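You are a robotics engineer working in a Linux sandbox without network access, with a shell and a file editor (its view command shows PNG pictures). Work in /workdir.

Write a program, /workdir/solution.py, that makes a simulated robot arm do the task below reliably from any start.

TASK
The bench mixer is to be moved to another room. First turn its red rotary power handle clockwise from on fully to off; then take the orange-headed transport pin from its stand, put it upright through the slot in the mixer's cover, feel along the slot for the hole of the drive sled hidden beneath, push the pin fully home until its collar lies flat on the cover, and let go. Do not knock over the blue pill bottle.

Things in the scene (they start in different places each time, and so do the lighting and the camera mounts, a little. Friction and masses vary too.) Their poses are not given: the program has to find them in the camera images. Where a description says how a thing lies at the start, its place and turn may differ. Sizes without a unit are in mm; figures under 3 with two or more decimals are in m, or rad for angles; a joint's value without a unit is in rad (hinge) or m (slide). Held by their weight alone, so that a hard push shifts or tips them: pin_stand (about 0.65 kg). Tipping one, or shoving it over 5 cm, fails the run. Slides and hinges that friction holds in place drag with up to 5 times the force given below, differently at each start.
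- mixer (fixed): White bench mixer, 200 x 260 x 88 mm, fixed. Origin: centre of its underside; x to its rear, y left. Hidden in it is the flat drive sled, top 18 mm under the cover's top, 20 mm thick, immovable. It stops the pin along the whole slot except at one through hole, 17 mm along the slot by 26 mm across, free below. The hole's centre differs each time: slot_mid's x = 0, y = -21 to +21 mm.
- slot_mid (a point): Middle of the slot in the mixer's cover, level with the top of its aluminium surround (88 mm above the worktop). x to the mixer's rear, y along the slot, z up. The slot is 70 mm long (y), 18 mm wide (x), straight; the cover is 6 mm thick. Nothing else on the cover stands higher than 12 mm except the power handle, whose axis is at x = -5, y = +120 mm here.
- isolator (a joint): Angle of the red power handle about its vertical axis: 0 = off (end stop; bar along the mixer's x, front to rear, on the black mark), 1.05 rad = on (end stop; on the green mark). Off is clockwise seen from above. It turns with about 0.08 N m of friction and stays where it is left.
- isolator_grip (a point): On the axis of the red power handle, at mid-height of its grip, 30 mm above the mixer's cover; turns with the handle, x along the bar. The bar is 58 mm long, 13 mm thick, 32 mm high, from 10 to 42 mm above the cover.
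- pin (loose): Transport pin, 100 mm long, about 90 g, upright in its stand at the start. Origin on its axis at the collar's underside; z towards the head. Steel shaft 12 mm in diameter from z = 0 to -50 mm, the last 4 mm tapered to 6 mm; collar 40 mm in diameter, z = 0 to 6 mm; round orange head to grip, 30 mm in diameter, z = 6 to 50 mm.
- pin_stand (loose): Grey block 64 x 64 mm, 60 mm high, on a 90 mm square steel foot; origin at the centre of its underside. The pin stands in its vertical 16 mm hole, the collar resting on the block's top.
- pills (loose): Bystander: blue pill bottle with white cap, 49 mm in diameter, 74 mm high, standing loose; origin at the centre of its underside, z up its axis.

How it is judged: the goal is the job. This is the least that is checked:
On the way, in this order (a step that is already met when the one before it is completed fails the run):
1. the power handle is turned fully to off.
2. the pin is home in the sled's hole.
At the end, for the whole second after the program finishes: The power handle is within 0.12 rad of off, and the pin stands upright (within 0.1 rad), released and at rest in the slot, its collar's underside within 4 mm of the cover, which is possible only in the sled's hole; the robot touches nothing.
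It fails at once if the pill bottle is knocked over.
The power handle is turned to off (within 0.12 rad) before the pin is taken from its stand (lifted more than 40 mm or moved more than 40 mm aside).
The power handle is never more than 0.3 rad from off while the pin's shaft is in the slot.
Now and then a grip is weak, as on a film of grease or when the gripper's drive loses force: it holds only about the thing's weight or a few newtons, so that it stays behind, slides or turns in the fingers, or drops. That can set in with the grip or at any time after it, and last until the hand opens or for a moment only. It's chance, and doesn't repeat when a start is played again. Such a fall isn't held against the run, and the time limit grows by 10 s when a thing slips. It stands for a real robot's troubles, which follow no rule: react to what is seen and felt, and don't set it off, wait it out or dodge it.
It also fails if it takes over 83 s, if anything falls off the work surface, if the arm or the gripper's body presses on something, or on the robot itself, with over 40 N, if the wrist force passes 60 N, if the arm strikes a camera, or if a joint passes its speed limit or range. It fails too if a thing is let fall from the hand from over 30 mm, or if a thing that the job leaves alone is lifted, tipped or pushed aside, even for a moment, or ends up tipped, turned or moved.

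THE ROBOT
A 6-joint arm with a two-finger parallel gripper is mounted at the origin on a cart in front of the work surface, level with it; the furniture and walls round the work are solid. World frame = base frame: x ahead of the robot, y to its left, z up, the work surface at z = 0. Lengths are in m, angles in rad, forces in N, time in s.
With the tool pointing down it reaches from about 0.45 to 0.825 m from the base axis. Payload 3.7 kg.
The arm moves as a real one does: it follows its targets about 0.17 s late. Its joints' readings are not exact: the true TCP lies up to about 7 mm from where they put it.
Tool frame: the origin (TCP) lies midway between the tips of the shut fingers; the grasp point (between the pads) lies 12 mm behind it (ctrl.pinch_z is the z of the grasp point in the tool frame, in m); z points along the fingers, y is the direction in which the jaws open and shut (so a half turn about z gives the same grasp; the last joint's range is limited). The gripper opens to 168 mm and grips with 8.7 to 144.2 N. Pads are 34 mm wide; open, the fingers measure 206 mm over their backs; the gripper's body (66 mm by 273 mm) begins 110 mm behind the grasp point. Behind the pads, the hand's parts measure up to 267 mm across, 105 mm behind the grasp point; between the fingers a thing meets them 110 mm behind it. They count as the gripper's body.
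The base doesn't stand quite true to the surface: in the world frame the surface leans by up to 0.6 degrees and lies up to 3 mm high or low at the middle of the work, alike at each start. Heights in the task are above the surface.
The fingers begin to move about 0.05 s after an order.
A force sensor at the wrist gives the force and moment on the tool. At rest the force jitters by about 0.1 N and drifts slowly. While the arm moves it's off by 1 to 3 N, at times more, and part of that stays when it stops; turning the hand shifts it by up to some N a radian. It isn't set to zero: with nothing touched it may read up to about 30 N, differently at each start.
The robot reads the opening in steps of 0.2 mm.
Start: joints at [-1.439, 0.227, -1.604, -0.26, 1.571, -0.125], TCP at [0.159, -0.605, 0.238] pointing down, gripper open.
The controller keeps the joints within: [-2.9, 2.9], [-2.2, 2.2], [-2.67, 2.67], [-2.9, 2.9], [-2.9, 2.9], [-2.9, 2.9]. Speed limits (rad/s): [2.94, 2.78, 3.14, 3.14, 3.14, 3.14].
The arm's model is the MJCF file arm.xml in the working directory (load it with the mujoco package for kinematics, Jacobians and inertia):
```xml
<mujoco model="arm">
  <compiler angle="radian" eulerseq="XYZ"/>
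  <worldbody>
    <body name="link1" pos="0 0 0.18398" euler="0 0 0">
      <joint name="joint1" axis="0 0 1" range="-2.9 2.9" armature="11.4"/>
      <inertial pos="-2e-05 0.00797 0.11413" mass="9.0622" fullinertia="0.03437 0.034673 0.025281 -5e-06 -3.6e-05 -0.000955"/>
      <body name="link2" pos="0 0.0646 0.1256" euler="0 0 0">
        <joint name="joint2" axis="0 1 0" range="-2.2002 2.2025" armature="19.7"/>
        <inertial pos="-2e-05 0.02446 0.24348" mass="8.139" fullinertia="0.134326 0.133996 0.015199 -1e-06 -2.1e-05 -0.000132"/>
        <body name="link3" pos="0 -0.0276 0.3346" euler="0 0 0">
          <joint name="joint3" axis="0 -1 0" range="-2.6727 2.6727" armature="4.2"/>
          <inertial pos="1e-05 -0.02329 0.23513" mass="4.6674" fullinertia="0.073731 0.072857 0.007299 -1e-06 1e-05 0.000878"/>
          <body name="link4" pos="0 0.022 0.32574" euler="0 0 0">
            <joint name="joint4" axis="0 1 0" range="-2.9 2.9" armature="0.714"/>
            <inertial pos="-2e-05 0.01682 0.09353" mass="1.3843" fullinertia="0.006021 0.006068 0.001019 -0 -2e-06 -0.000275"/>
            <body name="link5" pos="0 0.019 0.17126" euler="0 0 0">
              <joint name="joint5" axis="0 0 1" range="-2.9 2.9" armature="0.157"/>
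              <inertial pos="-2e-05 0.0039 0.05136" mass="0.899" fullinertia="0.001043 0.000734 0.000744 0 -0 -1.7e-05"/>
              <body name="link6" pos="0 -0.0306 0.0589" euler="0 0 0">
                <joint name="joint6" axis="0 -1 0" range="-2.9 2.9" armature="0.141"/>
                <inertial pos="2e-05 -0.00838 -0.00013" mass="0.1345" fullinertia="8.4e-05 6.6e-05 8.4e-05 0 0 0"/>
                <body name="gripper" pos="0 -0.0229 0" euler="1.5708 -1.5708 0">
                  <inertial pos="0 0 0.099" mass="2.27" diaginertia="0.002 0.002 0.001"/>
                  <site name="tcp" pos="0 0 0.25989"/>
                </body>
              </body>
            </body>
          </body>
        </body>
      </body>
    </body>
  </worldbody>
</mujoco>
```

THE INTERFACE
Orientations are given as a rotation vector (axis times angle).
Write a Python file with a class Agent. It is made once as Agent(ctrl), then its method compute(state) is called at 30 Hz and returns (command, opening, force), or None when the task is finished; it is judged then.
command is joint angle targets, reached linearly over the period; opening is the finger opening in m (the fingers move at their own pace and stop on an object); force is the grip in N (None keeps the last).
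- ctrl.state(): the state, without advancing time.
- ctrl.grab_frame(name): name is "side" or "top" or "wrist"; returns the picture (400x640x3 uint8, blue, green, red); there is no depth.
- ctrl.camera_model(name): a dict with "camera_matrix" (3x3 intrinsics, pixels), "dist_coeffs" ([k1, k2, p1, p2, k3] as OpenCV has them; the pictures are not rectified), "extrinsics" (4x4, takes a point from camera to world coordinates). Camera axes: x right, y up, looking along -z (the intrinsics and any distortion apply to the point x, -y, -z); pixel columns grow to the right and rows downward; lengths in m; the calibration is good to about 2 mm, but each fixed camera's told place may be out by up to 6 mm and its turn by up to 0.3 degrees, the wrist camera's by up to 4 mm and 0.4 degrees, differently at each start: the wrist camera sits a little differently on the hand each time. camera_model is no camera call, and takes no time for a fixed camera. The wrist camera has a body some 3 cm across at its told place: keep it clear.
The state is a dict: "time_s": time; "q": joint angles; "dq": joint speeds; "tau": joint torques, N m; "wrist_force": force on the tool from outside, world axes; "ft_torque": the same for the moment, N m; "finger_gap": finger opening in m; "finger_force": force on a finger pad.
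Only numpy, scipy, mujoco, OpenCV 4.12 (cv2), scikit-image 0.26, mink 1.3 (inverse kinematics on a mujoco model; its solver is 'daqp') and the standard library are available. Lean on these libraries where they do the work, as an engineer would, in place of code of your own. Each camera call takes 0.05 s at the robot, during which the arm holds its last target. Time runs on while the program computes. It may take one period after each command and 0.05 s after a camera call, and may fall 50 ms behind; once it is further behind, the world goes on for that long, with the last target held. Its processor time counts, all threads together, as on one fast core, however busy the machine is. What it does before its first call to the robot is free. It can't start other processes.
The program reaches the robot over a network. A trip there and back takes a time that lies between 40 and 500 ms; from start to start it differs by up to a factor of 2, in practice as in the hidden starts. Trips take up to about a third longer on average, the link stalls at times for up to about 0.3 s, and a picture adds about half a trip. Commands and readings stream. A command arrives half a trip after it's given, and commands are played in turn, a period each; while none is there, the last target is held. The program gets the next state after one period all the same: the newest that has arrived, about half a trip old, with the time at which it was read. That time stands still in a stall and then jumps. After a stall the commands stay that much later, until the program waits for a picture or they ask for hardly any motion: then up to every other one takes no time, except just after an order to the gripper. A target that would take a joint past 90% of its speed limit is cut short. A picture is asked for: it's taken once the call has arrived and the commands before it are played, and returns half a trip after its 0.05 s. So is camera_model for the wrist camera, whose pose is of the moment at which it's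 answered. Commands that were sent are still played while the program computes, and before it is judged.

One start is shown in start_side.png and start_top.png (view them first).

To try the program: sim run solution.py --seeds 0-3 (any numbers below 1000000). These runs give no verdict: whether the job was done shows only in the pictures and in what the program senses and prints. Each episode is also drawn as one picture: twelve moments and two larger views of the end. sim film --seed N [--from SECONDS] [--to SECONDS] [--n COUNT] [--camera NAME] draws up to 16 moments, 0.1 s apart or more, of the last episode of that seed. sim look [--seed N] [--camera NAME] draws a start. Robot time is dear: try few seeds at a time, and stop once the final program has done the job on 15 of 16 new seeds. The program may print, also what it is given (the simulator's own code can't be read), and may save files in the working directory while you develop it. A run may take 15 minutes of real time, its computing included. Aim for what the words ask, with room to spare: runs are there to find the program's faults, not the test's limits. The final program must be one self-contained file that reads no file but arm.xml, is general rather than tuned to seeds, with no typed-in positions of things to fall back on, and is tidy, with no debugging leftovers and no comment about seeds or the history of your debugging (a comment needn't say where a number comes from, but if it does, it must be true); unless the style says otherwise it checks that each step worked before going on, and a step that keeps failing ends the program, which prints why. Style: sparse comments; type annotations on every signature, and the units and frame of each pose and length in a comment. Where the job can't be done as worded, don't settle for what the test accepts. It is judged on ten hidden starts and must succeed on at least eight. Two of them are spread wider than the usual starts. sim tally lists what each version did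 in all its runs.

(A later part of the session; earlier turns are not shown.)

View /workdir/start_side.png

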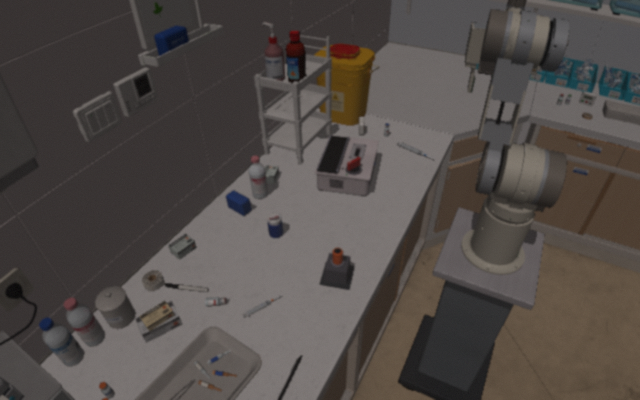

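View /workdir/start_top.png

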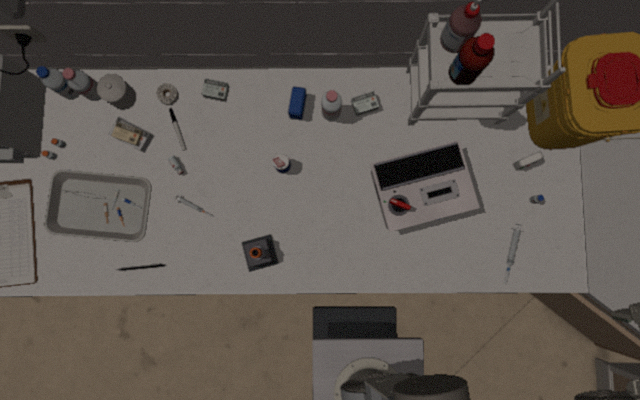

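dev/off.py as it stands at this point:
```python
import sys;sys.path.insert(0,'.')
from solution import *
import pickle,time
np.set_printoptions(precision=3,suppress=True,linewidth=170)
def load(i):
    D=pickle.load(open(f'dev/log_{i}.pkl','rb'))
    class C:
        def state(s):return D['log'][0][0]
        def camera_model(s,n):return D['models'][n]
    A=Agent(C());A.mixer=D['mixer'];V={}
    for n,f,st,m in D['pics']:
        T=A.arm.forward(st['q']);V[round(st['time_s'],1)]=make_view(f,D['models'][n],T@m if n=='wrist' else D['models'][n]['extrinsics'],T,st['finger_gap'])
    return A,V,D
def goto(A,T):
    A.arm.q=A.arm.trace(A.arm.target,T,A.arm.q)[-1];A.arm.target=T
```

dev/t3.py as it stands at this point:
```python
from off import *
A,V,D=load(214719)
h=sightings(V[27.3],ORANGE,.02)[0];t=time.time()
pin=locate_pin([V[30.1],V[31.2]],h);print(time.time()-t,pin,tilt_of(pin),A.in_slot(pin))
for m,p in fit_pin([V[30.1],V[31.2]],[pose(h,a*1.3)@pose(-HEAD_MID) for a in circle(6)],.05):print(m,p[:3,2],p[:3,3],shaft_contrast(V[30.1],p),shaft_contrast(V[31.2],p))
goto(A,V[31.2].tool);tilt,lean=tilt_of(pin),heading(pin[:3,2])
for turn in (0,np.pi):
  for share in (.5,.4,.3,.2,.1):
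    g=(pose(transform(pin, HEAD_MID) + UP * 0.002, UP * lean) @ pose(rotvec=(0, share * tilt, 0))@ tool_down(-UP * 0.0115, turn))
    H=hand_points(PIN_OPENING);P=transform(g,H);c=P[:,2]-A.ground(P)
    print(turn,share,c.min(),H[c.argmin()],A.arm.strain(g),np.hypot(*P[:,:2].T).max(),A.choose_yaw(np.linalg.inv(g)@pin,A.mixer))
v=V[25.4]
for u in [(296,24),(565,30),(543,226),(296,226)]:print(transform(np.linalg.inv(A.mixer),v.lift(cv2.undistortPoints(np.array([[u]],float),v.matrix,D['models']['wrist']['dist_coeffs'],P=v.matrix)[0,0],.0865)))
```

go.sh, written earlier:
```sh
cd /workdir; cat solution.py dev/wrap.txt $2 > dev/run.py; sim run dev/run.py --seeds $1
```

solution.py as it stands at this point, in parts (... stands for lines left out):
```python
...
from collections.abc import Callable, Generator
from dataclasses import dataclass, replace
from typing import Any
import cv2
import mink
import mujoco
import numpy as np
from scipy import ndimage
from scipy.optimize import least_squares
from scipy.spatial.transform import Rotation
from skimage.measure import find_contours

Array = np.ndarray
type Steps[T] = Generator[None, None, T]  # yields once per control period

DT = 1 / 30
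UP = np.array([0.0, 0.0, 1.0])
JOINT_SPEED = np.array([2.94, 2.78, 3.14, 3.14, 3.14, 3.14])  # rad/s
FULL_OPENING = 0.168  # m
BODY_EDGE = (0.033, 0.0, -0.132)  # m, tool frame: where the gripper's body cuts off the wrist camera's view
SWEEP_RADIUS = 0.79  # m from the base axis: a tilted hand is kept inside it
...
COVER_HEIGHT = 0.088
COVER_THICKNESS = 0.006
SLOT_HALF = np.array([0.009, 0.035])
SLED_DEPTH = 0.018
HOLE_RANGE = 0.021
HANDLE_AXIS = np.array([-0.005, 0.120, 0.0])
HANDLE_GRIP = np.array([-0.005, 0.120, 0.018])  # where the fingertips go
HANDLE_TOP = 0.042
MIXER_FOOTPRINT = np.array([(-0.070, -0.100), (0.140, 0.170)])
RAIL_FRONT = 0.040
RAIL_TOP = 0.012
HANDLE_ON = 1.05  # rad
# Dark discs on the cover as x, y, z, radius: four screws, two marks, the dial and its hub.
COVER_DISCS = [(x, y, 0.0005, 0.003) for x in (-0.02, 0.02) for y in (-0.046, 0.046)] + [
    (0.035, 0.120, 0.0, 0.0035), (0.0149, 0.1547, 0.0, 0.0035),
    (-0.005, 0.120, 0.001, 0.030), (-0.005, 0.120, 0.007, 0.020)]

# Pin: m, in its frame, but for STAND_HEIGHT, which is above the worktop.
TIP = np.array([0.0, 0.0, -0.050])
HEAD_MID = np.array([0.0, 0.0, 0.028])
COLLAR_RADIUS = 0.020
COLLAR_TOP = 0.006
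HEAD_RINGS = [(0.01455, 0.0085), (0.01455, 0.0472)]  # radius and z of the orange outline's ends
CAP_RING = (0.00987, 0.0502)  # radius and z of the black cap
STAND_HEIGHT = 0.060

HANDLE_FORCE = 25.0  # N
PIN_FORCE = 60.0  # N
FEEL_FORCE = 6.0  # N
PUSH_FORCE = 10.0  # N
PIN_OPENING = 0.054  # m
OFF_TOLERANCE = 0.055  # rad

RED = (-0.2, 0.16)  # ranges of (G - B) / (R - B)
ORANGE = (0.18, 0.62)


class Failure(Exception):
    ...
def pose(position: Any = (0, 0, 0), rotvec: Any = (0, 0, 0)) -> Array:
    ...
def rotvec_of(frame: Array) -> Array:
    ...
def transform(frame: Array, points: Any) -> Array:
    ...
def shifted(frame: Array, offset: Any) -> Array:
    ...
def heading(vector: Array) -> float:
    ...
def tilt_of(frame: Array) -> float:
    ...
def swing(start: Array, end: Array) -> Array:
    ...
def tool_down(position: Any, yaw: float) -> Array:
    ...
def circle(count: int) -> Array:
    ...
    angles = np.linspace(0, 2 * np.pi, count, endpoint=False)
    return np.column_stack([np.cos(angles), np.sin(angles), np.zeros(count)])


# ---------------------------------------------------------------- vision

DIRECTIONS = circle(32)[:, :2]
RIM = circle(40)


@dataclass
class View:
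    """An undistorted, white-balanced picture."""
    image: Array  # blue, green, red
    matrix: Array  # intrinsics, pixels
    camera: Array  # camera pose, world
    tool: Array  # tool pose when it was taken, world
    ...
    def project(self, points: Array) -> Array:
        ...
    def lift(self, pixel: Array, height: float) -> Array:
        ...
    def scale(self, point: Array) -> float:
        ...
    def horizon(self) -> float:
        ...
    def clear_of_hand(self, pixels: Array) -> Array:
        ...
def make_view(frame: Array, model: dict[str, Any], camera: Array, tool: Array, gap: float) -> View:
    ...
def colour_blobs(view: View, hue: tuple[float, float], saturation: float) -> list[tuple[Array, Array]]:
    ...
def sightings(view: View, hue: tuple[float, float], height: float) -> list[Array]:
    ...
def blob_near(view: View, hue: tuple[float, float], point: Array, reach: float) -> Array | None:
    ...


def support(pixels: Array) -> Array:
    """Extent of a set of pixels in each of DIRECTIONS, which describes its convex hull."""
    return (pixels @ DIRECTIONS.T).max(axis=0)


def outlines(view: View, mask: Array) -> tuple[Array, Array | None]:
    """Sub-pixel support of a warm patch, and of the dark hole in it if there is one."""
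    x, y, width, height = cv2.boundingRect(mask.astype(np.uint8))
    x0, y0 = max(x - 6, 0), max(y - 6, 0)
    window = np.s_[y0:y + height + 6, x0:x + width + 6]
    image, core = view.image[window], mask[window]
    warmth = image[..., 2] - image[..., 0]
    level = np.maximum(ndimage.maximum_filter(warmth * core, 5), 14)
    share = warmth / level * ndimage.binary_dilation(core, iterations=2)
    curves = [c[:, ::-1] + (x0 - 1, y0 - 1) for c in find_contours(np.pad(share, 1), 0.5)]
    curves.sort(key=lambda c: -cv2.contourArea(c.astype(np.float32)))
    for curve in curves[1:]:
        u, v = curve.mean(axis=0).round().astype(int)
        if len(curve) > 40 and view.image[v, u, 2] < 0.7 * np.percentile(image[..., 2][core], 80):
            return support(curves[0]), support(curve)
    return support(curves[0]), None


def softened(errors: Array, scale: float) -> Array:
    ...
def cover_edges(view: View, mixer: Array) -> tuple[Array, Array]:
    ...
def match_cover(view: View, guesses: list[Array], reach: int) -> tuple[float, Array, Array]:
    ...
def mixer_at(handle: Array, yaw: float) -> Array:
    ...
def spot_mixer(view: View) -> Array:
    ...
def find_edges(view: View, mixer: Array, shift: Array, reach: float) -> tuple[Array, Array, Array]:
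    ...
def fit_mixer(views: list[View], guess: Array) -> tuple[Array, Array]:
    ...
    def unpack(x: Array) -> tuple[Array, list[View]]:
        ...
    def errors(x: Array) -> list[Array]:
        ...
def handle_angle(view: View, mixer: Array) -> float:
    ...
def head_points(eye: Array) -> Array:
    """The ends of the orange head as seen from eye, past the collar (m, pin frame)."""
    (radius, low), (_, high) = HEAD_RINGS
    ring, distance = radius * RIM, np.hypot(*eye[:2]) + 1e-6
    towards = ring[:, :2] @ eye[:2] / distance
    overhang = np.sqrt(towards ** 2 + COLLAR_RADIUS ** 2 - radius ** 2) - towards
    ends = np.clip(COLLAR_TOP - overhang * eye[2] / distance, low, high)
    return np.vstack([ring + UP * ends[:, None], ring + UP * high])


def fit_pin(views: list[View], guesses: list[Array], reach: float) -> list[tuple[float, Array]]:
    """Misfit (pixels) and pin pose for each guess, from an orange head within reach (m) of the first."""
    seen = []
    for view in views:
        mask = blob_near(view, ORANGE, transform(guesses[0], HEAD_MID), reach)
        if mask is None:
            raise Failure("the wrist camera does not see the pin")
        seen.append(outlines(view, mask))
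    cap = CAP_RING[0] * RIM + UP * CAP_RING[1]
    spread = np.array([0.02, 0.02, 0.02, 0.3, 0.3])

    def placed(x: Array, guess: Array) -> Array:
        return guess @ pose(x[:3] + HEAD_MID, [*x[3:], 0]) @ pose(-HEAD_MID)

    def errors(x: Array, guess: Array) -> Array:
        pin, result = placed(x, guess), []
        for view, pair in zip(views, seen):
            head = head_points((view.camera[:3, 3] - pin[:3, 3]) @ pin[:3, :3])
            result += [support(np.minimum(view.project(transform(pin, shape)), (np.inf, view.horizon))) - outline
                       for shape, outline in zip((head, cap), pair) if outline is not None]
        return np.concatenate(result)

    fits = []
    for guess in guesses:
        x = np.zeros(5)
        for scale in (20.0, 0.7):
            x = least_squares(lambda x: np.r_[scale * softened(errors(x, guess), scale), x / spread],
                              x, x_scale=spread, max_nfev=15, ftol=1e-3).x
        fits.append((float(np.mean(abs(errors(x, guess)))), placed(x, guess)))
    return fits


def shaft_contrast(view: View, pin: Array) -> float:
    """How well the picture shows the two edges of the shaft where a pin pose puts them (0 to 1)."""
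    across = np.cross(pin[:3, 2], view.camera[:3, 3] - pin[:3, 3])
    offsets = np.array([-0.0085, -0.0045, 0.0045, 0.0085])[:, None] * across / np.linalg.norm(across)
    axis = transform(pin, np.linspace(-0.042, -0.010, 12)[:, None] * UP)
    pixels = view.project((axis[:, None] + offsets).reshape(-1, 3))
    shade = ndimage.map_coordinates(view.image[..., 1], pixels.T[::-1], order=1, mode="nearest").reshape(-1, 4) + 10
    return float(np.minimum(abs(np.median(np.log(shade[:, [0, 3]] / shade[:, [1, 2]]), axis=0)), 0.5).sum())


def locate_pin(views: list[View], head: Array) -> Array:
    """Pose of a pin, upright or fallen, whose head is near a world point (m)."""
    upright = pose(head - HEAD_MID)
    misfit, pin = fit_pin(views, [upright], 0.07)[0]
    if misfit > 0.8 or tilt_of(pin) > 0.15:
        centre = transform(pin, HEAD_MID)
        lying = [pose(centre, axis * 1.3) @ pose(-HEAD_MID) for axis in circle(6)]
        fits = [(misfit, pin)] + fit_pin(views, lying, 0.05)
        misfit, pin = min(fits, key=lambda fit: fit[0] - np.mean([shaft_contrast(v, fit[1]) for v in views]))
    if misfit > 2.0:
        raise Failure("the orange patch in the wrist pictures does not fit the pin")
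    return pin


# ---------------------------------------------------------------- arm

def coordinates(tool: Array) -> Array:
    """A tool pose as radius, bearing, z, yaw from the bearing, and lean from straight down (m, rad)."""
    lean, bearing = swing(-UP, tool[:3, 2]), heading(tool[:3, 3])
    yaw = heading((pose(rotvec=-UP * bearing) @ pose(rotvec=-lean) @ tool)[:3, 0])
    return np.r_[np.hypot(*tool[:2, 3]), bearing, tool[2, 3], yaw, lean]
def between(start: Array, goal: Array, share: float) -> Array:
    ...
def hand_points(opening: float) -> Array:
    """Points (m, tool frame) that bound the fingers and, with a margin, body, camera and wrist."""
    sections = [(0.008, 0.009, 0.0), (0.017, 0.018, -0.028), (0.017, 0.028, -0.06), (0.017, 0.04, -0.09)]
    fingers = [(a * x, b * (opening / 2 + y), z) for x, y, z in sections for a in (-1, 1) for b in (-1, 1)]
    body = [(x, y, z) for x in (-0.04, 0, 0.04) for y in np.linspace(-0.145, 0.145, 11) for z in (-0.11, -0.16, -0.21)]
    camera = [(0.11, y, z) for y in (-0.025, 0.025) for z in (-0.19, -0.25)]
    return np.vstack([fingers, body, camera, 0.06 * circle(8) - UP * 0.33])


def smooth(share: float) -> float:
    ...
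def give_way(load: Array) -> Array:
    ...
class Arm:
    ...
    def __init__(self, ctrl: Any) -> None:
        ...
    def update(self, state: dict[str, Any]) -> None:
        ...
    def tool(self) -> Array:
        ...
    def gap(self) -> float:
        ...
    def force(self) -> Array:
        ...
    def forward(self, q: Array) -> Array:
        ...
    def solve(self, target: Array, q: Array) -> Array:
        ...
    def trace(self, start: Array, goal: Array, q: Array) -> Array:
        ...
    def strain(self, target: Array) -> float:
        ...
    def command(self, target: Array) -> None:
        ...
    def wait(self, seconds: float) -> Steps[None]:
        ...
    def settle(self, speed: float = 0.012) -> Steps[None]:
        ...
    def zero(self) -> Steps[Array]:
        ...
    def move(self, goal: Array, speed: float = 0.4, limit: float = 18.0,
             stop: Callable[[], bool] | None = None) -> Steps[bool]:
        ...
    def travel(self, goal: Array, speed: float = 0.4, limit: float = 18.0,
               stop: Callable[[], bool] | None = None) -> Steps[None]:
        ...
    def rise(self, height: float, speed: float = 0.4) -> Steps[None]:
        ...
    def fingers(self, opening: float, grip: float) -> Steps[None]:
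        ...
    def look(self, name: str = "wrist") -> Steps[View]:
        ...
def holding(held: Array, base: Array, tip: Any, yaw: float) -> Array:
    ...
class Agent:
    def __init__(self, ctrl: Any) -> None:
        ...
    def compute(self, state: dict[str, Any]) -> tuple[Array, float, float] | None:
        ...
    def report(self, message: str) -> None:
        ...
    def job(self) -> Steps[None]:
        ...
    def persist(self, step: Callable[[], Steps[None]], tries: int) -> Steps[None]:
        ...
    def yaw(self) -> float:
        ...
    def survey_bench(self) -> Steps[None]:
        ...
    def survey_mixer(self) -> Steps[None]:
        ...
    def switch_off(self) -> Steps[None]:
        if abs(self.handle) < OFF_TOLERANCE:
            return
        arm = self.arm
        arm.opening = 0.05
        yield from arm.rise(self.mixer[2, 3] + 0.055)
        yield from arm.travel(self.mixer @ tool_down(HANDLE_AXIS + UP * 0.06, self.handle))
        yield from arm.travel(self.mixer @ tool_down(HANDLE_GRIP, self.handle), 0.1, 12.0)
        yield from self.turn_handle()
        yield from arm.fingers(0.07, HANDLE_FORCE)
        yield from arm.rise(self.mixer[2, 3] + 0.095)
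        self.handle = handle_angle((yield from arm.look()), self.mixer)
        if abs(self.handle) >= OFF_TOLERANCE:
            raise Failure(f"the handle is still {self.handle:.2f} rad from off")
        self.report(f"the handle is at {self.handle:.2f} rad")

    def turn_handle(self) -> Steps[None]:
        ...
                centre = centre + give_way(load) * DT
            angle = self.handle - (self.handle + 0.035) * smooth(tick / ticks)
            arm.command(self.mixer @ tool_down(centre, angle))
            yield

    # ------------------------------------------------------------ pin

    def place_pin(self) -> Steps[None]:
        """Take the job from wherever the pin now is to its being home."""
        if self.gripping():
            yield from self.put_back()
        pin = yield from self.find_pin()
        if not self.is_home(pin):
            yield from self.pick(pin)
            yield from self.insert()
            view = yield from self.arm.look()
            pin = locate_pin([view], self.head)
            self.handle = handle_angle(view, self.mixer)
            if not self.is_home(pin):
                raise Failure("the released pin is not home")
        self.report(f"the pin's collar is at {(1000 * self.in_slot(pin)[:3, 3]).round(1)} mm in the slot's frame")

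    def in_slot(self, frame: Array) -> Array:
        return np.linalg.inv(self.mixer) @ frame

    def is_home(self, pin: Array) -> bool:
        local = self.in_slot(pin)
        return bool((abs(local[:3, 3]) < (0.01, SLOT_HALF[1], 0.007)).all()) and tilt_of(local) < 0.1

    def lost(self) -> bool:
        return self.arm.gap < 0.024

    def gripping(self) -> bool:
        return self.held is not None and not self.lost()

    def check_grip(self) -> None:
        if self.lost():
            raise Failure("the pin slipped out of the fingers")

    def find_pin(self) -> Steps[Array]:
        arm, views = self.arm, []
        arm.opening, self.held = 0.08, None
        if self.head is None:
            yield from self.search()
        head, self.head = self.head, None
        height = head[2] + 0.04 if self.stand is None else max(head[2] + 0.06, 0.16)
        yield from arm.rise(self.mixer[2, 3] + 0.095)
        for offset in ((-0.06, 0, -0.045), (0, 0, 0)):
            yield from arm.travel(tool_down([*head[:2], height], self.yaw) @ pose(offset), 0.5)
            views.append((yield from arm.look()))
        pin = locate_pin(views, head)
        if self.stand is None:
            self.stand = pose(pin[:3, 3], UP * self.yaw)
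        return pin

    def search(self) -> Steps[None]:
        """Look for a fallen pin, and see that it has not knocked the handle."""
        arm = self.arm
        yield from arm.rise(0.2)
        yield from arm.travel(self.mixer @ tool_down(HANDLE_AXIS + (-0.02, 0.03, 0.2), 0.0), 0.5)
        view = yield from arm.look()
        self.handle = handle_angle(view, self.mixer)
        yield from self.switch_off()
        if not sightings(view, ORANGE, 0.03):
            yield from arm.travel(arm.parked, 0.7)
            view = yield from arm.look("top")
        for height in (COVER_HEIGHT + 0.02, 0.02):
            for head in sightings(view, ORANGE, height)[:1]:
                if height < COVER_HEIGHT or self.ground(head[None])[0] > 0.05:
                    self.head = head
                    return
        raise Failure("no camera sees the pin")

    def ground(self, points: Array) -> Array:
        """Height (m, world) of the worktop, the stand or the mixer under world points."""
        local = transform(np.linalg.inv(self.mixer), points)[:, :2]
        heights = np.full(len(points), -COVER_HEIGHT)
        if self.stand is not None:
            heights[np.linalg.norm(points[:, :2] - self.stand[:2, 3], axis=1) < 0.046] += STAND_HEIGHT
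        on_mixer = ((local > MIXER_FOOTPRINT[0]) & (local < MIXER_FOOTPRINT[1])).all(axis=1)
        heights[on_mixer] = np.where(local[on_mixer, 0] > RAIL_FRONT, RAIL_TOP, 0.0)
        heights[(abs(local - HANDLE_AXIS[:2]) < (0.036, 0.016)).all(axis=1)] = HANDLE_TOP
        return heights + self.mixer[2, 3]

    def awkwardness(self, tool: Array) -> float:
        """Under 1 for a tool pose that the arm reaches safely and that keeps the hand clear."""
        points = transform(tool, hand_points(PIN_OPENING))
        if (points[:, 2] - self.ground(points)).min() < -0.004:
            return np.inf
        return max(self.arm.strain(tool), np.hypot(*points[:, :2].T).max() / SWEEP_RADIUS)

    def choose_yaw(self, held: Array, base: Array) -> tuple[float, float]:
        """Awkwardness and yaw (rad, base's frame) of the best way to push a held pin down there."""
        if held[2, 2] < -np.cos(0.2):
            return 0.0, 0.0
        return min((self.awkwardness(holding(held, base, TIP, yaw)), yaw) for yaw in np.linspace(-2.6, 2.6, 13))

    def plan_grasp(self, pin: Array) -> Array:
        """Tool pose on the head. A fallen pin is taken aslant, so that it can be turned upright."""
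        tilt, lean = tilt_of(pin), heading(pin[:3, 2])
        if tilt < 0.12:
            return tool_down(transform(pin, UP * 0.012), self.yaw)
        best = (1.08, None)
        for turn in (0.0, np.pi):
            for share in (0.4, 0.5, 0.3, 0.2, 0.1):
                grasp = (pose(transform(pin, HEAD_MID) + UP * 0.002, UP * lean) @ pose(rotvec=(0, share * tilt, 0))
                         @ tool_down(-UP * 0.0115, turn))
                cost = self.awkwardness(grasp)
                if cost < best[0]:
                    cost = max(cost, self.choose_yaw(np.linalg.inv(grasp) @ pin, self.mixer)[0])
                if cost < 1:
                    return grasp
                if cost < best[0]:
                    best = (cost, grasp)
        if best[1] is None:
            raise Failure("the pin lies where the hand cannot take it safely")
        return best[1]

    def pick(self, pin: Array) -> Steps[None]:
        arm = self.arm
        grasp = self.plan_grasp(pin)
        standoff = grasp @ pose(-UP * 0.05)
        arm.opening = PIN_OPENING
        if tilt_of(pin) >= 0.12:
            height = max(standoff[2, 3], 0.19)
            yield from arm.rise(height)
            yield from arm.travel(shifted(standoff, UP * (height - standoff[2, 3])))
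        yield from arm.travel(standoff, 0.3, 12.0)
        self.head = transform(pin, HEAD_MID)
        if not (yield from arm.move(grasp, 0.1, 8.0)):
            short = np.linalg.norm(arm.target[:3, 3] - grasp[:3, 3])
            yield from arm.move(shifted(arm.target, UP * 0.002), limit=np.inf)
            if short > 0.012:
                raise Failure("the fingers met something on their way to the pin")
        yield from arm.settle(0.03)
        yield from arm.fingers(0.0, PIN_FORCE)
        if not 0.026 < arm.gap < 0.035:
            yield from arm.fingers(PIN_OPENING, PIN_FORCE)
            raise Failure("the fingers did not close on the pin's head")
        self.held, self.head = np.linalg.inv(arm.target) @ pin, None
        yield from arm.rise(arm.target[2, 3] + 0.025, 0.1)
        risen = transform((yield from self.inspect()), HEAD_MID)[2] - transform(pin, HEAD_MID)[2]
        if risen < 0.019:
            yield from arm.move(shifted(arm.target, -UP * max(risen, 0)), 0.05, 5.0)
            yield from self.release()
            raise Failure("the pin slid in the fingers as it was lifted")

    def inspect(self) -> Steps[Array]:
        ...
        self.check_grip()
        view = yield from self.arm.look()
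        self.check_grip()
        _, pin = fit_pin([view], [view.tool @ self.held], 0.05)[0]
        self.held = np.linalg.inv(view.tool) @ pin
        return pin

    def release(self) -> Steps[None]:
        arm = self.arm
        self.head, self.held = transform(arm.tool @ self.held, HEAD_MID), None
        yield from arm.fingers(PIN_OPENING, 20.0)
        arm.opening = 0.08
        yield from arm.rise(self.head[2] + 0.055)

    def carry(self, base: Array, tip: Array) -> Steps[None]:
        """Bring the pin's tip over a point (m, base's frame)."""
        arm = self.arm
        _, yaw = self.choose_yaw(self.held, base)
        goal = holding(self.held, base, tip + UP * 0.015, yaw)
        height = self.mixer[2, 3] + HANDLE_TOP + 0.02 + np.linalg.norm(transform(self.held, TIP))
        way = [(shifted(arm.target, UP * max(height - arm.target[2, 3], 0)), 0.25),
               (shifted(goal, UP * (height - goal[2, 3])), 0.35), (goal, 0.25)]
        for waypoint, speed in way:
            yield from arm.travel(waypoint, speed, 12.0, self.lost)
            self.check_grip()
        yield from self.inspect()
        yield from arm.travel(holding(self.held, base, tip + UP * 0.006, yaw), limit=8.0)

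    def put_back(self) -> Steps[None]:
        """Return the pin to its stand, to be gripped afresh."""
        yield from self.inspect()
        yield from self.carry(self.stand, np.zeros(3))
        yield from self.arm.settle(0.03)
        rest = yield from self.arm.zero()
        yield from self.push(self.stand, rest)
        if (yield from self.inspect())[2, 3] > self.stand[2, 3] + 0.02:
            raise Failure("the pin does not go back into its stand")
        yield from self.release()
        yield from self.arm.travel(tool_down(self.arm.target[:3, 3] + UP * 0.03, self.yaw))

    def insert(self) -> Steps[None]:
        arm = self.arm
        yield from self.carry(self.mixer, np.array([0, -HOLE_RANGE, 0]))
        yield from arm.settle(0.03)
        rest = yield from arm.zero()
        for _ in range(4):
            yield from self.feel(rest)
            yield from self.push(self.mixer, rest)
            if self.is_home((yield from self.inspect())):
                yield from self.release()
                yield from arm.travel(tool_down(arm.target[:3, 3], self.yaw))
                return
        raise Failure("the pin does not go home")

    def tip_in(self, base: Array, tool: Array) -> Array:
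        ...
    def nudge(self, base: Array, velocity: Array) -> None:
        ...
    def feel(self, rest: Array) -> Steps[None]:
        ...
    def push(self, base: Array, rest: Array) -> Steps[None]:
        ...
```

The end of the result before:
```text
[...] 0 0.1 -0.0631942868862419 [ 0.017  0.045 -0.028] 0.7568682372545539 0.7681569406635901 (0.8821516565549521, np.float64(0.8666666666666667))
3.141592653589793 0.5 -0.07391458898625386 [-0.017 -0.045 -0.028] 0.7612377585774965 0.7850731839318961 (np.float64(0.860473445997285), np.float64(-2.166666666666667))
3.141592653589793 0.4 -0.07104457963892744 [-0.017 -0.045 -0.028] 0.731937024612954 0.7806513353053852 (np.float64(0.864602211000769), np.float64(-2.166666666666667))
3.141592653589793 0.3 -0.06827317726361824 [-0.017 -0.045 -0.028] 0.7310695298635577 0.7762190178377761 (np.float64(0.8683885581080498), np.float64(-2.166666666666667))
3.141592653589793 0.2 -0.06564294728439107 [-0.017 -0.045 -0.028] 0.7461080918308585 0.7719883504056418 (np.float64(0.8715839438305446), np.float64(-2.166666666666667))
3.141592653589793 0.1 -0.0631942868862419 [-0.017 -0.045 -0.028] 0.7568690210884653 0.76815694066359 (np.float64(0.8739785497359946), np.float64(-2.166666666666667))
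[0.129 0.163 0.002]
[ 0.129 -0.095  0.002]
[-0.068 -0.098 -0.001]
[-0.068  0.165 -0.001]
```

```bash
cd /workdir; cat > dev/t4.py <<'E'
from off import *
A,V,D=load(214719)
vs=[V[30.1],V[31.2]]
h=sightings(V[27.3],ORANGE,.02)[0];pin=locate_pin(vs,h);ims=[]
for v in vs:
    c=v.project(pin[None,:3,3])[0].astype(int);x0,y0=c-(70,35);k=10
    im=cv2.resize(np.clip(v.image[y0:y0+70,x0:x0+140],0,255).astype(np.uint8),None,fx=k,fy=k,interpolation=cv2.INTER_CUBIC)
    P=np.vstack([head_points((v.camera[:3,3]-pin[:3,3])@pin[:3,:3]),.02*RIM,.02*RIM+UP*.006,TIP])
    for p in v.project(transform(pin,P)):cv2.circle(im,tuple(((p-(x0,y0)+.5)*k).astype(int)),2,(255,0,0),-1)
    ims.append(im)
    o=outlines(v,blob_near(v,ORANGE,h,.05))[0];print((support(v.project(transform(pin,P[:80])))-o).round(1))
cv2.imwrite('dev/m.png',np.vstack(ims))
E
python dev/t4.py
```

View /workdir/dev/m.png

```text
[-0.6 -0.4 -0.3 -0.1  0.   0.2  0.2  0.3  0.2  0.5  0.5  0.3  0.2  0.1  0.1  0.5  1.6  2.2  0.9  0.4  0.1 -0.1 -0.1 -0.2 -0.2  1.6  1.7  1.4  1.1  0.6  0.2 -0.2]
[-0.3 -0.6 -0.5 -0.1  0.5  1.2  1.6  1.8  1.8 -0.8 -0.7 -0.7 -0.7 -0.7 -0.5  0.1  1.3  1.6 -0.  -0.6 -0.8 -0.6 -0.3  0.   0.3 -0.3  0.3  0.5  0.6  0.5  0.2 -0.1]
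```

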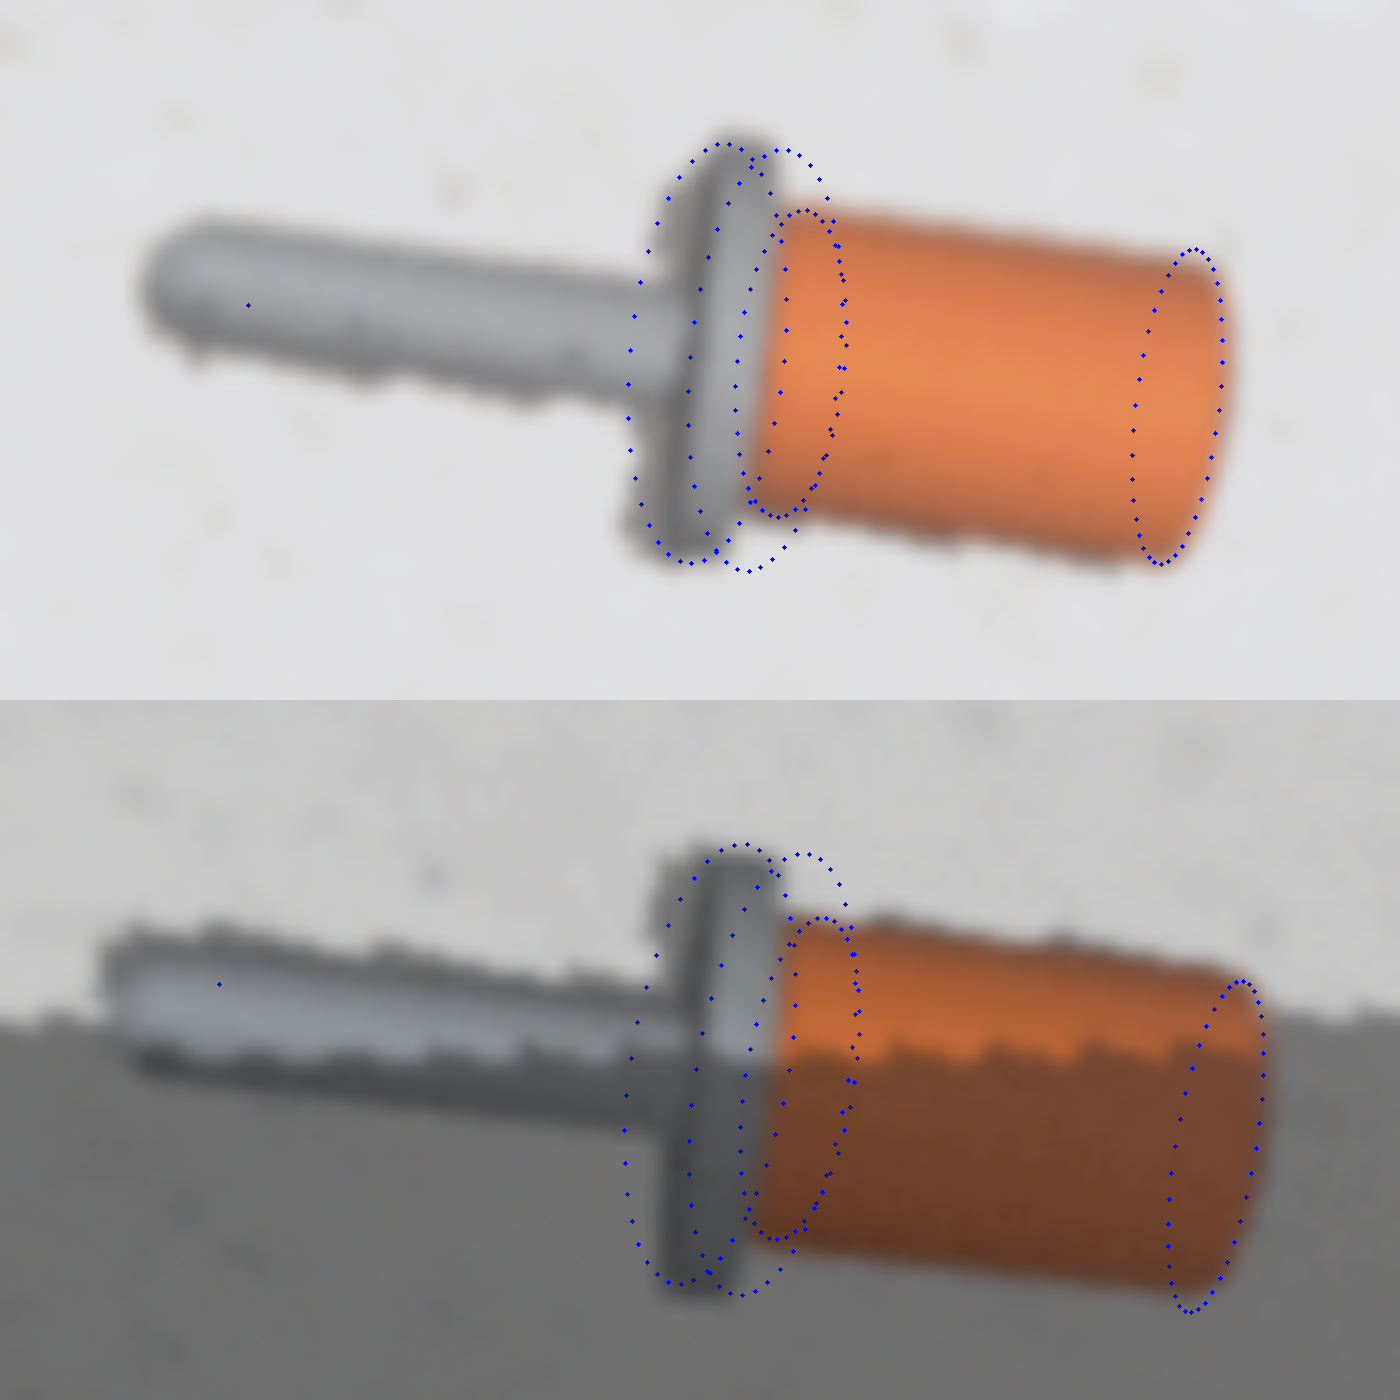

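```bash
cd /workdir; python - <<'E'
s=open('solution.py').read()
def rep(a,b,n=1):
    global s
    assert a in s,a
    s=s.replace(a,b)
def cut(a,b,new):
    global s
    i=s.index(a);j=s.index(b,i);s=s[:i]+new+s[j:]
rep("HEAD_RINGS = [(0.01455, 0.0085), (0.01455, 0.0472)]  # radius and z of the orange outline's ends",
    "HEAD_RINGS = [(0.01455, 0.0085), (0.01455, 0.0472), (0.0125, 0.0497)]  # radius and z of its outline")
rep("STAND_HEIGHT = 0.060\n","LYING_TILT = 1.68  # rad, when it rests on its collar and head\nLYING_HEIGHT = 0.017  # of HEAD_MID then\nSTAND_HEIGHT = 0.060\n")
rep("[(-0.070, -0.100), (0.140, 0.170)]","[(-0.070, -0.098), (0.131, 0.165)]")
rep("    (radius, low), (_, high) = HEAD_RINGS\n","    (radius, low), *upper = HEAD_RINGS\n")
rep("low, high)\n    return np.vstack([ring + UP * ends[:, None], ring + UP * high])","low, HEAD_MID[2])\n    return np.vstack([ring + UP * ends[:, None]] + [r * RIM + UP * z for r, z in upper])")
cut("def fit_pin(","def shaft_contrast",'''def pin_outlines(views: list[View], head: Array) -> list[Outline]:
    """What each view shows of an orange head near a world point (m)."""
    masks = [blob_near(view, ORANGE, head, 0.07) for view in views]
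    if any(mask is None for mask in masks):
        raise Failure("the wrist camera does not see the pin")
    return [outlines(view, mask) for view, mask in zip(views, masks)]


def fit_pin(views: list[View], seen: list[Outline], guess: Array, spread: Any) -> tuple[float, Array]:
    """Misfit (pixels) and pin pose. Spread: leeway along x, y, z (m) and about x, y (rad) of the guess."""
    cap = CAP_RING[0] * RIM + UP * CAP_RING[1]

    def placed(x: Array) -> Array:
        return guess @ pose(x[:3] + HEAD_MID, [*x[3:], 0]) @ pose(-HEAD_MID)

    def errors(x: Array) -> Array:
        pin, result = placed(x), []
        for view, pair, limit in zip(views, seen, limits):
            head = head_points((view.camera[:3, 3] - pin[:3, 3]) @ pin[:3, :3])
            result += [support(np.minimum(view.project(transform(pin, shape)), limit)) - outline
                       for shape, outline in zip((head, cap), pair) if outline is not None]
        return np.concatenate(result)

    x, limits = np.zeros(5), [(np.inf, view.horizon) for view in views]
    for scale in (20.0, 0.7):
        x = least_squares(lambda x: np.r_[scale * softened(errors(x), scale), x / spread],
                          x, x_scale=spread, max_nfev=20, ftol=1e-3).x
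    return float(np.mean(abs(errors(x)))), placed(x)


''')
cut("def locate_pin(","# ---------------------------------------------------------------- arm",'''def locate_pin(views: list[View], head: Array, ground: Callable[[Array], Array]) -> Array:
    """Pose of a pin, standing, leaning or lying, whose head is near a world point (m)."""
    seen = pin_outlines(views, head)
    misfit, pin = fit_pin(views, seen, pose(head - HEAD_MID), LOOSE_FIT)
    if any(cap is not None for _, cap in seen) and misfit < 1.2 and tilt_of(pin) < 1.1:
        return pin
    # Seen from the side the outline hardly shows the tilt, so that is taken from how a pin rests.
    centre = transform(pin, HEAD_MID)
    resting = ground(centre[None])[0] + LYING_HEIGHT
    centre[2] = resting if abs(centre[2] - resting) < 0.05 else centre[2]
    fits = [fit_pin(views, seen, pose(centre, UP * lean) @ pose(rotvec=(0, LYING_TILT, 0)) @ pose(-HEAD_MID), LYING_FIT)
            for lean in np.arange(6) * np.pi / 3]
    misfit, pin = min(fits, key=lambda fit: fit[0] - 3 * np.mean([shaft_contrast(v, fit[1]) for v in views]))
    if misfit > 2.5:
        raise Failure("the orange patch in the wrist pictures does not fit the pin")
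    return pin


''')
rep("RIM = circle(40)\n","RIM = circle(40)\nLOOSE_FIT = np.array([0.02, 0.02, 0.02, 0.3, 0.3])\nLYING_FIT = np.array([0.001, 0.02, 0.02, 0.5, 0.003])\n")
rep("-> tuple[Array, Array | None]:","-> Outline:")
rep("type Steps[T]","type Outline = tuple[Array, Array | None]  # support of a patch and of the hole in it, pixels\ntype Steps[T]")
rep("[(0.008, 0.009, 0.0), (0.017, 0.018, -0.028), (0.017, 0.028, -0.06), (0.017, 0.04, -0.09)]","[(0.008, 0.017, 0.0), (0.017, 0.019, -0.028), (0.017, 0.02, -0.06), (0.017, 0.022, -0.09)]")
rep("fingers = [(a * x, b * (opening / 2 + y), z) for x, y, z in sections for a in (-1, 1) for b in (-1, 1)]","fingers = [(a * x, b * (opening / 2 + y), z) for x, thickness, z in sections\n               for y in (0, thickness) for a in (-1, 1) for b in (-1, 1)]")
rep("PIN_OPENING = 0.054","PIN_OPENING = 0.048")

cut("    def place_pin(","    def in_slot",'''    def place_pin(self) -> Steps[None]:
        """Take the job from wherever the pin now is to its being home."""
        if self.held is not None and not self.lost():
            yield from self.put_back()
        pin = yield from self.find_pin()
        if not self.is_home(pin):
            if self.plan_grasp(pin) is None:
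                yield from self.lay_on_cover(pin)
                pin = yield from self.find_pin()
            yield from self.pick(pin)
            yield from self.insert()
            view = yield from self.arm.look()
            pin = locate_pin([view], self.head, self.ground)
            if not self.is_home(pin):
                raise Failure("the released pin is not home")
            self.handle = handle_angle(view, self.mixer)
        self.report(f"the pin's collar is at {(1000 * self.in_slot(pin)[:3, 3]).round(1)} mm in the slot's frame")

''')
rep("0.007)).all()","0.006)).all()")
cut("    def gripping(","    def check_grip",'''    def weak(self) -> bool:
        return self.arm.state["finger_force"] < 0.4 * self.arm.grip

''')
cut("    def find_pin(","    def ground(",'''    def find_pin(self) -> Steps[Array]:
        """Measure the loose pin's pose from two places above it."""
        arm, views = self.arm, []
        arm.opening, self.held = 0.08, None
        if self.head is None:
            yield from self.search()
        head, self.head = self.head, None
        above = tool_down([*head[:2], max(head[2] + 0.05, 0.14)], self.yaw)
        yield from arm.rise(self.mixer[2, 3] + 0.095)
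        for offset in ((-0.06, 0, -0.04), (0, 0, 0)):
            yield from arm.travel(above @ pose(offset), 0.5)
            views.append((yield from arm.look()))
        pin = locate_pin(views, head, self.ground)
        self.head = transform(pin, HEAD_MID)
        if self.stand is None:
            self.stand = pose(pin[:3, 3], UP * self.yaw)
        return pin

    def search(self) -> Steps[None]:
        """Look for a fallen pin and, if it fell by the handle, see that this is still off."""
        arm = self.arm
        place, handle = arm.target[:3, 3], transform(self.mixer, HANDLE_AXIS)
        by_handle = np.linalg.norm((place - handle)[:2]) < 0.13
        yield from arm.rise(0.18)
        yield from arm.travel(tool_down([*(handle if by_handle else place)[:2], 0.31], self.yaw), 0.5)
        view = yield from arm.look()
        if by_handle:
            self.handle = handle_angle(view, self.mixer)
            yield from self.switch_off()
        if not sightings(view, ORANGE, 0.03):
            yield from arm.rise(0.22)
            yield from arm.travel(arm.parked, 0.7)
            yield from arm.settle(0.1)
            view = yield from arm.look("top")
        for height in (COVER_HEIGHT + 0.02, 0.02):
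            for head in sightings(view, ORANGE, height)[:1]:
                if height < COVER_HEIGHT or self.ground(head[None])[0] > 0.05:
                    self.head = head
                    return
        raise Failure("no camera sees the pin")

''')
rep("def awkwardness(self, tool: Array)","def awkwardness(self, tool: Array, opening: float = PIN_OPENING)")
rep("hand_points(PIN_OPENING)","hand_points(opening)")
rep("if held[2, 2] < -np.cos(0.2):","if held[2, 2] < -np.cos(0.3):")
cut("    def plan_grasp(","    def release(",'''    def plan_grasp(self, pin: Array) -> Array | None:
        """Tool pose on the head, if there is one. A fallen pin is taken aslant, so that it can be set upright."""
        tilt, lean = tilt_of(pin), heading(pin[:3, 2])
        if tilt < 0.12:
            return tool_down(transform(pin, UP * 0.012), self.yaw)
        options = [(0.0, share) for share in (0.42, 0.5, 0.33)] + [(np.pi, 0.5)] * (tilt < 1.0)
        for turn, share in options:
            grasp = (pose(transform(pin, HEAD_MID) + UP * 0.002, UP * lean) @ pose(rotvec=(0, share * tilt, 0))
                     @ tool_down(-UP * 0.0115, turn))
            if self.awkwardness(grasp) < 1 and self.choose_yaw(np.linalg.inv(grasp) @ pin, self.mixer)[0] < 1:
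                return grasp
        return None

    def close_on(self, grasp: Array, opening: float, width: float, grip: float) -> Steps[None]:
        """Go to a tool pose and close from an opening onto something of a known width (m), with a grip (N)."""
        arm = self.arm
        standoff = grasp @ pose(-UP * 0.05)
        arm.opening = opening
        if np.linalg.norm(grasp[:3, :3] - arm.target[:3, :3]) > 0.1:
            height = max(standoff[2, 3], 0.18)
            yield from arm.rise(height)
            yield from arm.travel(shifted(standoff, UP * (height - standoff[2, 3])))
        yield from arm.travel(standoff, 0.3, 12.0)
        if not (yield from arm.move(grasp, 0.1, 8.0)):
            short = np.linalg.norm(arm.target[:3, 3] - grasp[:3, 3])
            yield from arm.move(shifted(arm.target, UP * 0.002), limit=np.inf)
            if short > 0.012:
                raise Failure("the fingers met something on their way to the pin")
        yield from arm.settle(0.03)
        yield from arm.fingers(0.0, grip)
        if abs(arm.gap - width) > 0.005:
            yield from arm.fingers(opening, grip)
            raise Failure("the fingers did not close squarely on the pin")

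    def lay_on_cover(self, pin: Array) -> Steps[None]:
        """Move a pin that cannot be taken aslant where it lies to the free part of the cover."""
        arm, lean, options = self.arm, heading(pin[:3, 2]), []
        # Yaw from the pin's axis (rad), place along it, width there and opening (m).
        for turn, along, width, opening in [(t, HEAD_MID[2], 0.03, PIN_OPENING) for t in (0, np.pi)] + [
                (t, 0.0, 0.1, 0.118) for t in (np.pi / 2, -np.pi / 2)]:
            for aside in (0.0, -0.006, 0.006):
                point = [*transform(pin, UP * along)[:2], transform(pin, HEAD_MID)[2] - 0.009]
                grasp = tool_down(point, lean + turn) @ pose((aside, 0, 0))
                cost = self.awkwardness(grasp, opening) + along - 0.1 * (width < 0.05) + 5 * abs(aside)
                options.append((cost, grasp, turn, along, width, opening))
        cost, grasp, turn, along, width, opening = min(options, key=lambda option: option[0])
        if cost > 1.1:
            raise Failure("the pin lies where the hand cannot take it safely")
        yield from self.close_on(grasp, opening, width, 30.0)
        self.head = None
        place = self.mixer @ tool_down((0, -along, LYING_HEIGHT - 0.009), turn - np.pi / 2)
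        yield from arm.rise(place[2, 3] + 0.065)
        yield from arm.travel(shifted(place, UP * 0.065), 0.3, stop=self.lost)
        self.check_grip()
        yield from arm.travel(shifted(place, UP * 0.012), 0.2)
        yield from arm.move(shifted(place, -UP * 0.003), 0.025, 4.0)
        yield from arm.fingers(opening, 30.0)
        self.head = transform(self.mixer, (0, -HEAD_MID[2], LYING_HEIGHT))

    def pick(self, pin: Array) -> Steps[None]:
        """Grip the head, lift a little, and see that the pin comes along."""
        arm = self.arm
        grasp = self.plan_grasp(pin)
        if grasp is None:
            raise Failure("the pin lies where it cannot be set upright")
        yield from self.close_on(grasp, PIN_OPENING, 0.03, PIN_FORCE)
        self.held, self.head = np.linalg.inv(arm.target) @ pin, None
        yield from arm.rise(arm.target[2, 3] + 0.025, 0.1)
        if self.lost():
            self.head = transform(pin, HEAD_MID)
        risen = transform((yield from self.inspect()), HEAD_MID)[2] - transform(pin, HEAD_MID)[2]
        if risen < 0.018 or self.weak():
            yield from arm.move(shifted(arm.target, -UP * max(risen - 0.002, 0)), 0.06, 5.0)
            yield from self.release()
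            raise Failure("the grip gave way as the pin was lifted")

    def inspect(self) -> Steps[Array]:
        """Measure how the pin sits in the fingers; returns its pose in the world."""
        self.check_grip()
        view = yield from self.arm.look()
        self.check_grip()
        guess = view.tool @ self.held
        _, pin = fit_pin([view], pin_outlines([view], transform(guess, HEAD_MID)), guess, LOOSE_FIT)
        self.held = np.linalg.inv(view.tool) @ pin
        return pin

''')
cut("    def carry(","    def put_back(",'''    def carry(self, base: Array, tip: Array) -> Steps[None]:
        """Bring the pin's tip to just over a point (m, base's frame)."""
        arm = self.arm
        _, yaw = self.choose_yaw(self.held, base)
        goal = holding(self.held, base, tip + UP * 0.015, yaw)
        if np.linalg.norm((goal - arm.target)[:2, 3]) > 0.03:
            height = self.mixer[2, 3] + HANDLE_TOP + 0.025 + np.linalg.norm(transform(self.held, TIP))
            over_stand = np.linalg.norm((arm.target - self.stand)[:2, 3]) < 0.02
            yield from arm.travel(shifted(arm.target, UP * max(height - arm.target[2, 3], 0)), 0.25,
                                  stop=self.weak if over_stand else self.lost)
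            self.check_grip()
            if over_stand and self.weak():
                raise Failure("the grip gave way over the stand")
            yield from arm.travel(shifted(goal, UP * (height - goal[2, 3])), 0.35, 12.0, self.lost)
            self.check_grip()
        if self.tip_in(base, arm.target)[2] > 0:
            yield from arm.travel(goal, 0.25, 12.0, self.lost)
            yield from self.inspect()
            yield from arm.travel(holding(self.held, base, tip + UP * 0.005, yaw), limit=8.0)

''')
rep("""            if self.is_home((yield from self.inspect())):
                yield from self.release()
                yield from arm.travel(tool_down(arm.target[:3, 3], self.yaw))
""","""            if self.is_home((yield from self.inspect())):
                yield from self.release()
""")
rep("""        yield from self.release()
        yield from self.arm.travel(tool_down(self.arm.target[:3, 3] + UP * 0.03, self.yaw))
""","        yield from self.release()\n")
rep("        yield from arm.rise(self.head[2] + 0.055)\n","""        yield from arm.rise(self.head[2] + 0.055)
        if arm.target[2, 2] > -np.cos(0.1):
            yield from arm.rise(0.18)
            yield from arm.travel(tool_down(arm.target[:3, 3], self.yaw))
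""")
rep("""        if abs(self.handle) < OFF_TOLERANCE:
            return
        arm = self.arm
""","""        if abs(self.handle) < OFF_TOLERANCE:
            return
        arm = self.arm
""")
open('solution.py','w').write(s)
E
cat > dev/t3.py <<'E'
from off import *
A,V,D=load(214719)
h=sightings(V[27.3],ORANGE,.02)[0];t=time.time()
pin=locate_pin([V[30.1],V[31.2]],h,A.ground);print(time.time()-t,pin,tilt_of(pin),A.in_slot(pin))
goto(A,V[31.2].tool);t=time.time();print(A.plan_grasp(pin),time.time()-t)
print(locate_pin([V[18.0],V[19.2]],np.array([.61,.32,.09]),A.ground))
E
python dev/t3.py; bash dev/go.sh 1 dev/drop.txt
```

```text
0.10452675819396973 [[ 0.055  0.992  0.112  0.61 ]
 [ 0.094  0.107 -0.99   0.083]
 [-0.994  0.065 -0.088  0.017]
 [ 0.     0.     0.     1.   ]] 1.6588211030055127 [[ 0.092  0.985 -0.144  0.177]
 [ 0.08  -0.151 -0.985  0.207]
 [-0.993  0.079 -0.092 -0.066]
 [ 0.     0.     0.     1.   ]]
None 0.0007061958312988281
[[ 1.    -0.     0.017  0.582]
 [-0.     1.     0.004  0.292]
 [-0.017 -0.004  1.     0.057]
 [ 0.     0.     0.     1.   ]]
seed 1: ran (51.41 s, 0.26 s of it while the program computed)
  peaks (forces smoothed over 0.04 s; joint_speed as a share of its limit): {'wrist_N': 19.04, 'joint_speed': 0.58}
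  printed:
      9.8 s  the handle is at 0.01 rad
    FORCED DROP 16.7417 [0.6    0.1885 0.2147]
     17.3 s  place_pin: the pin slipped out of the fingers
     31.2 s  place_pin: the wrist camera does not see the pin
     34.9 s  place_pin: no camera sees the pin
     38.7 s  place_pin: no camera sees the pin
     42.5 s  place_pin: no camera sees the pin
     46.3 s  place_pin: no camera sees the pin
     50.0 s  place_pin: no camera sees the pin
     50.0 s  giving up: place_pin failed 7 times
    log 214911 mixer [ 0.4928 -0.1622  0.0864] [-0.0015  0.0164  0.2587]
seed 1 drawn, picture: /workdir/pics/film_5_1.png
1 run
```

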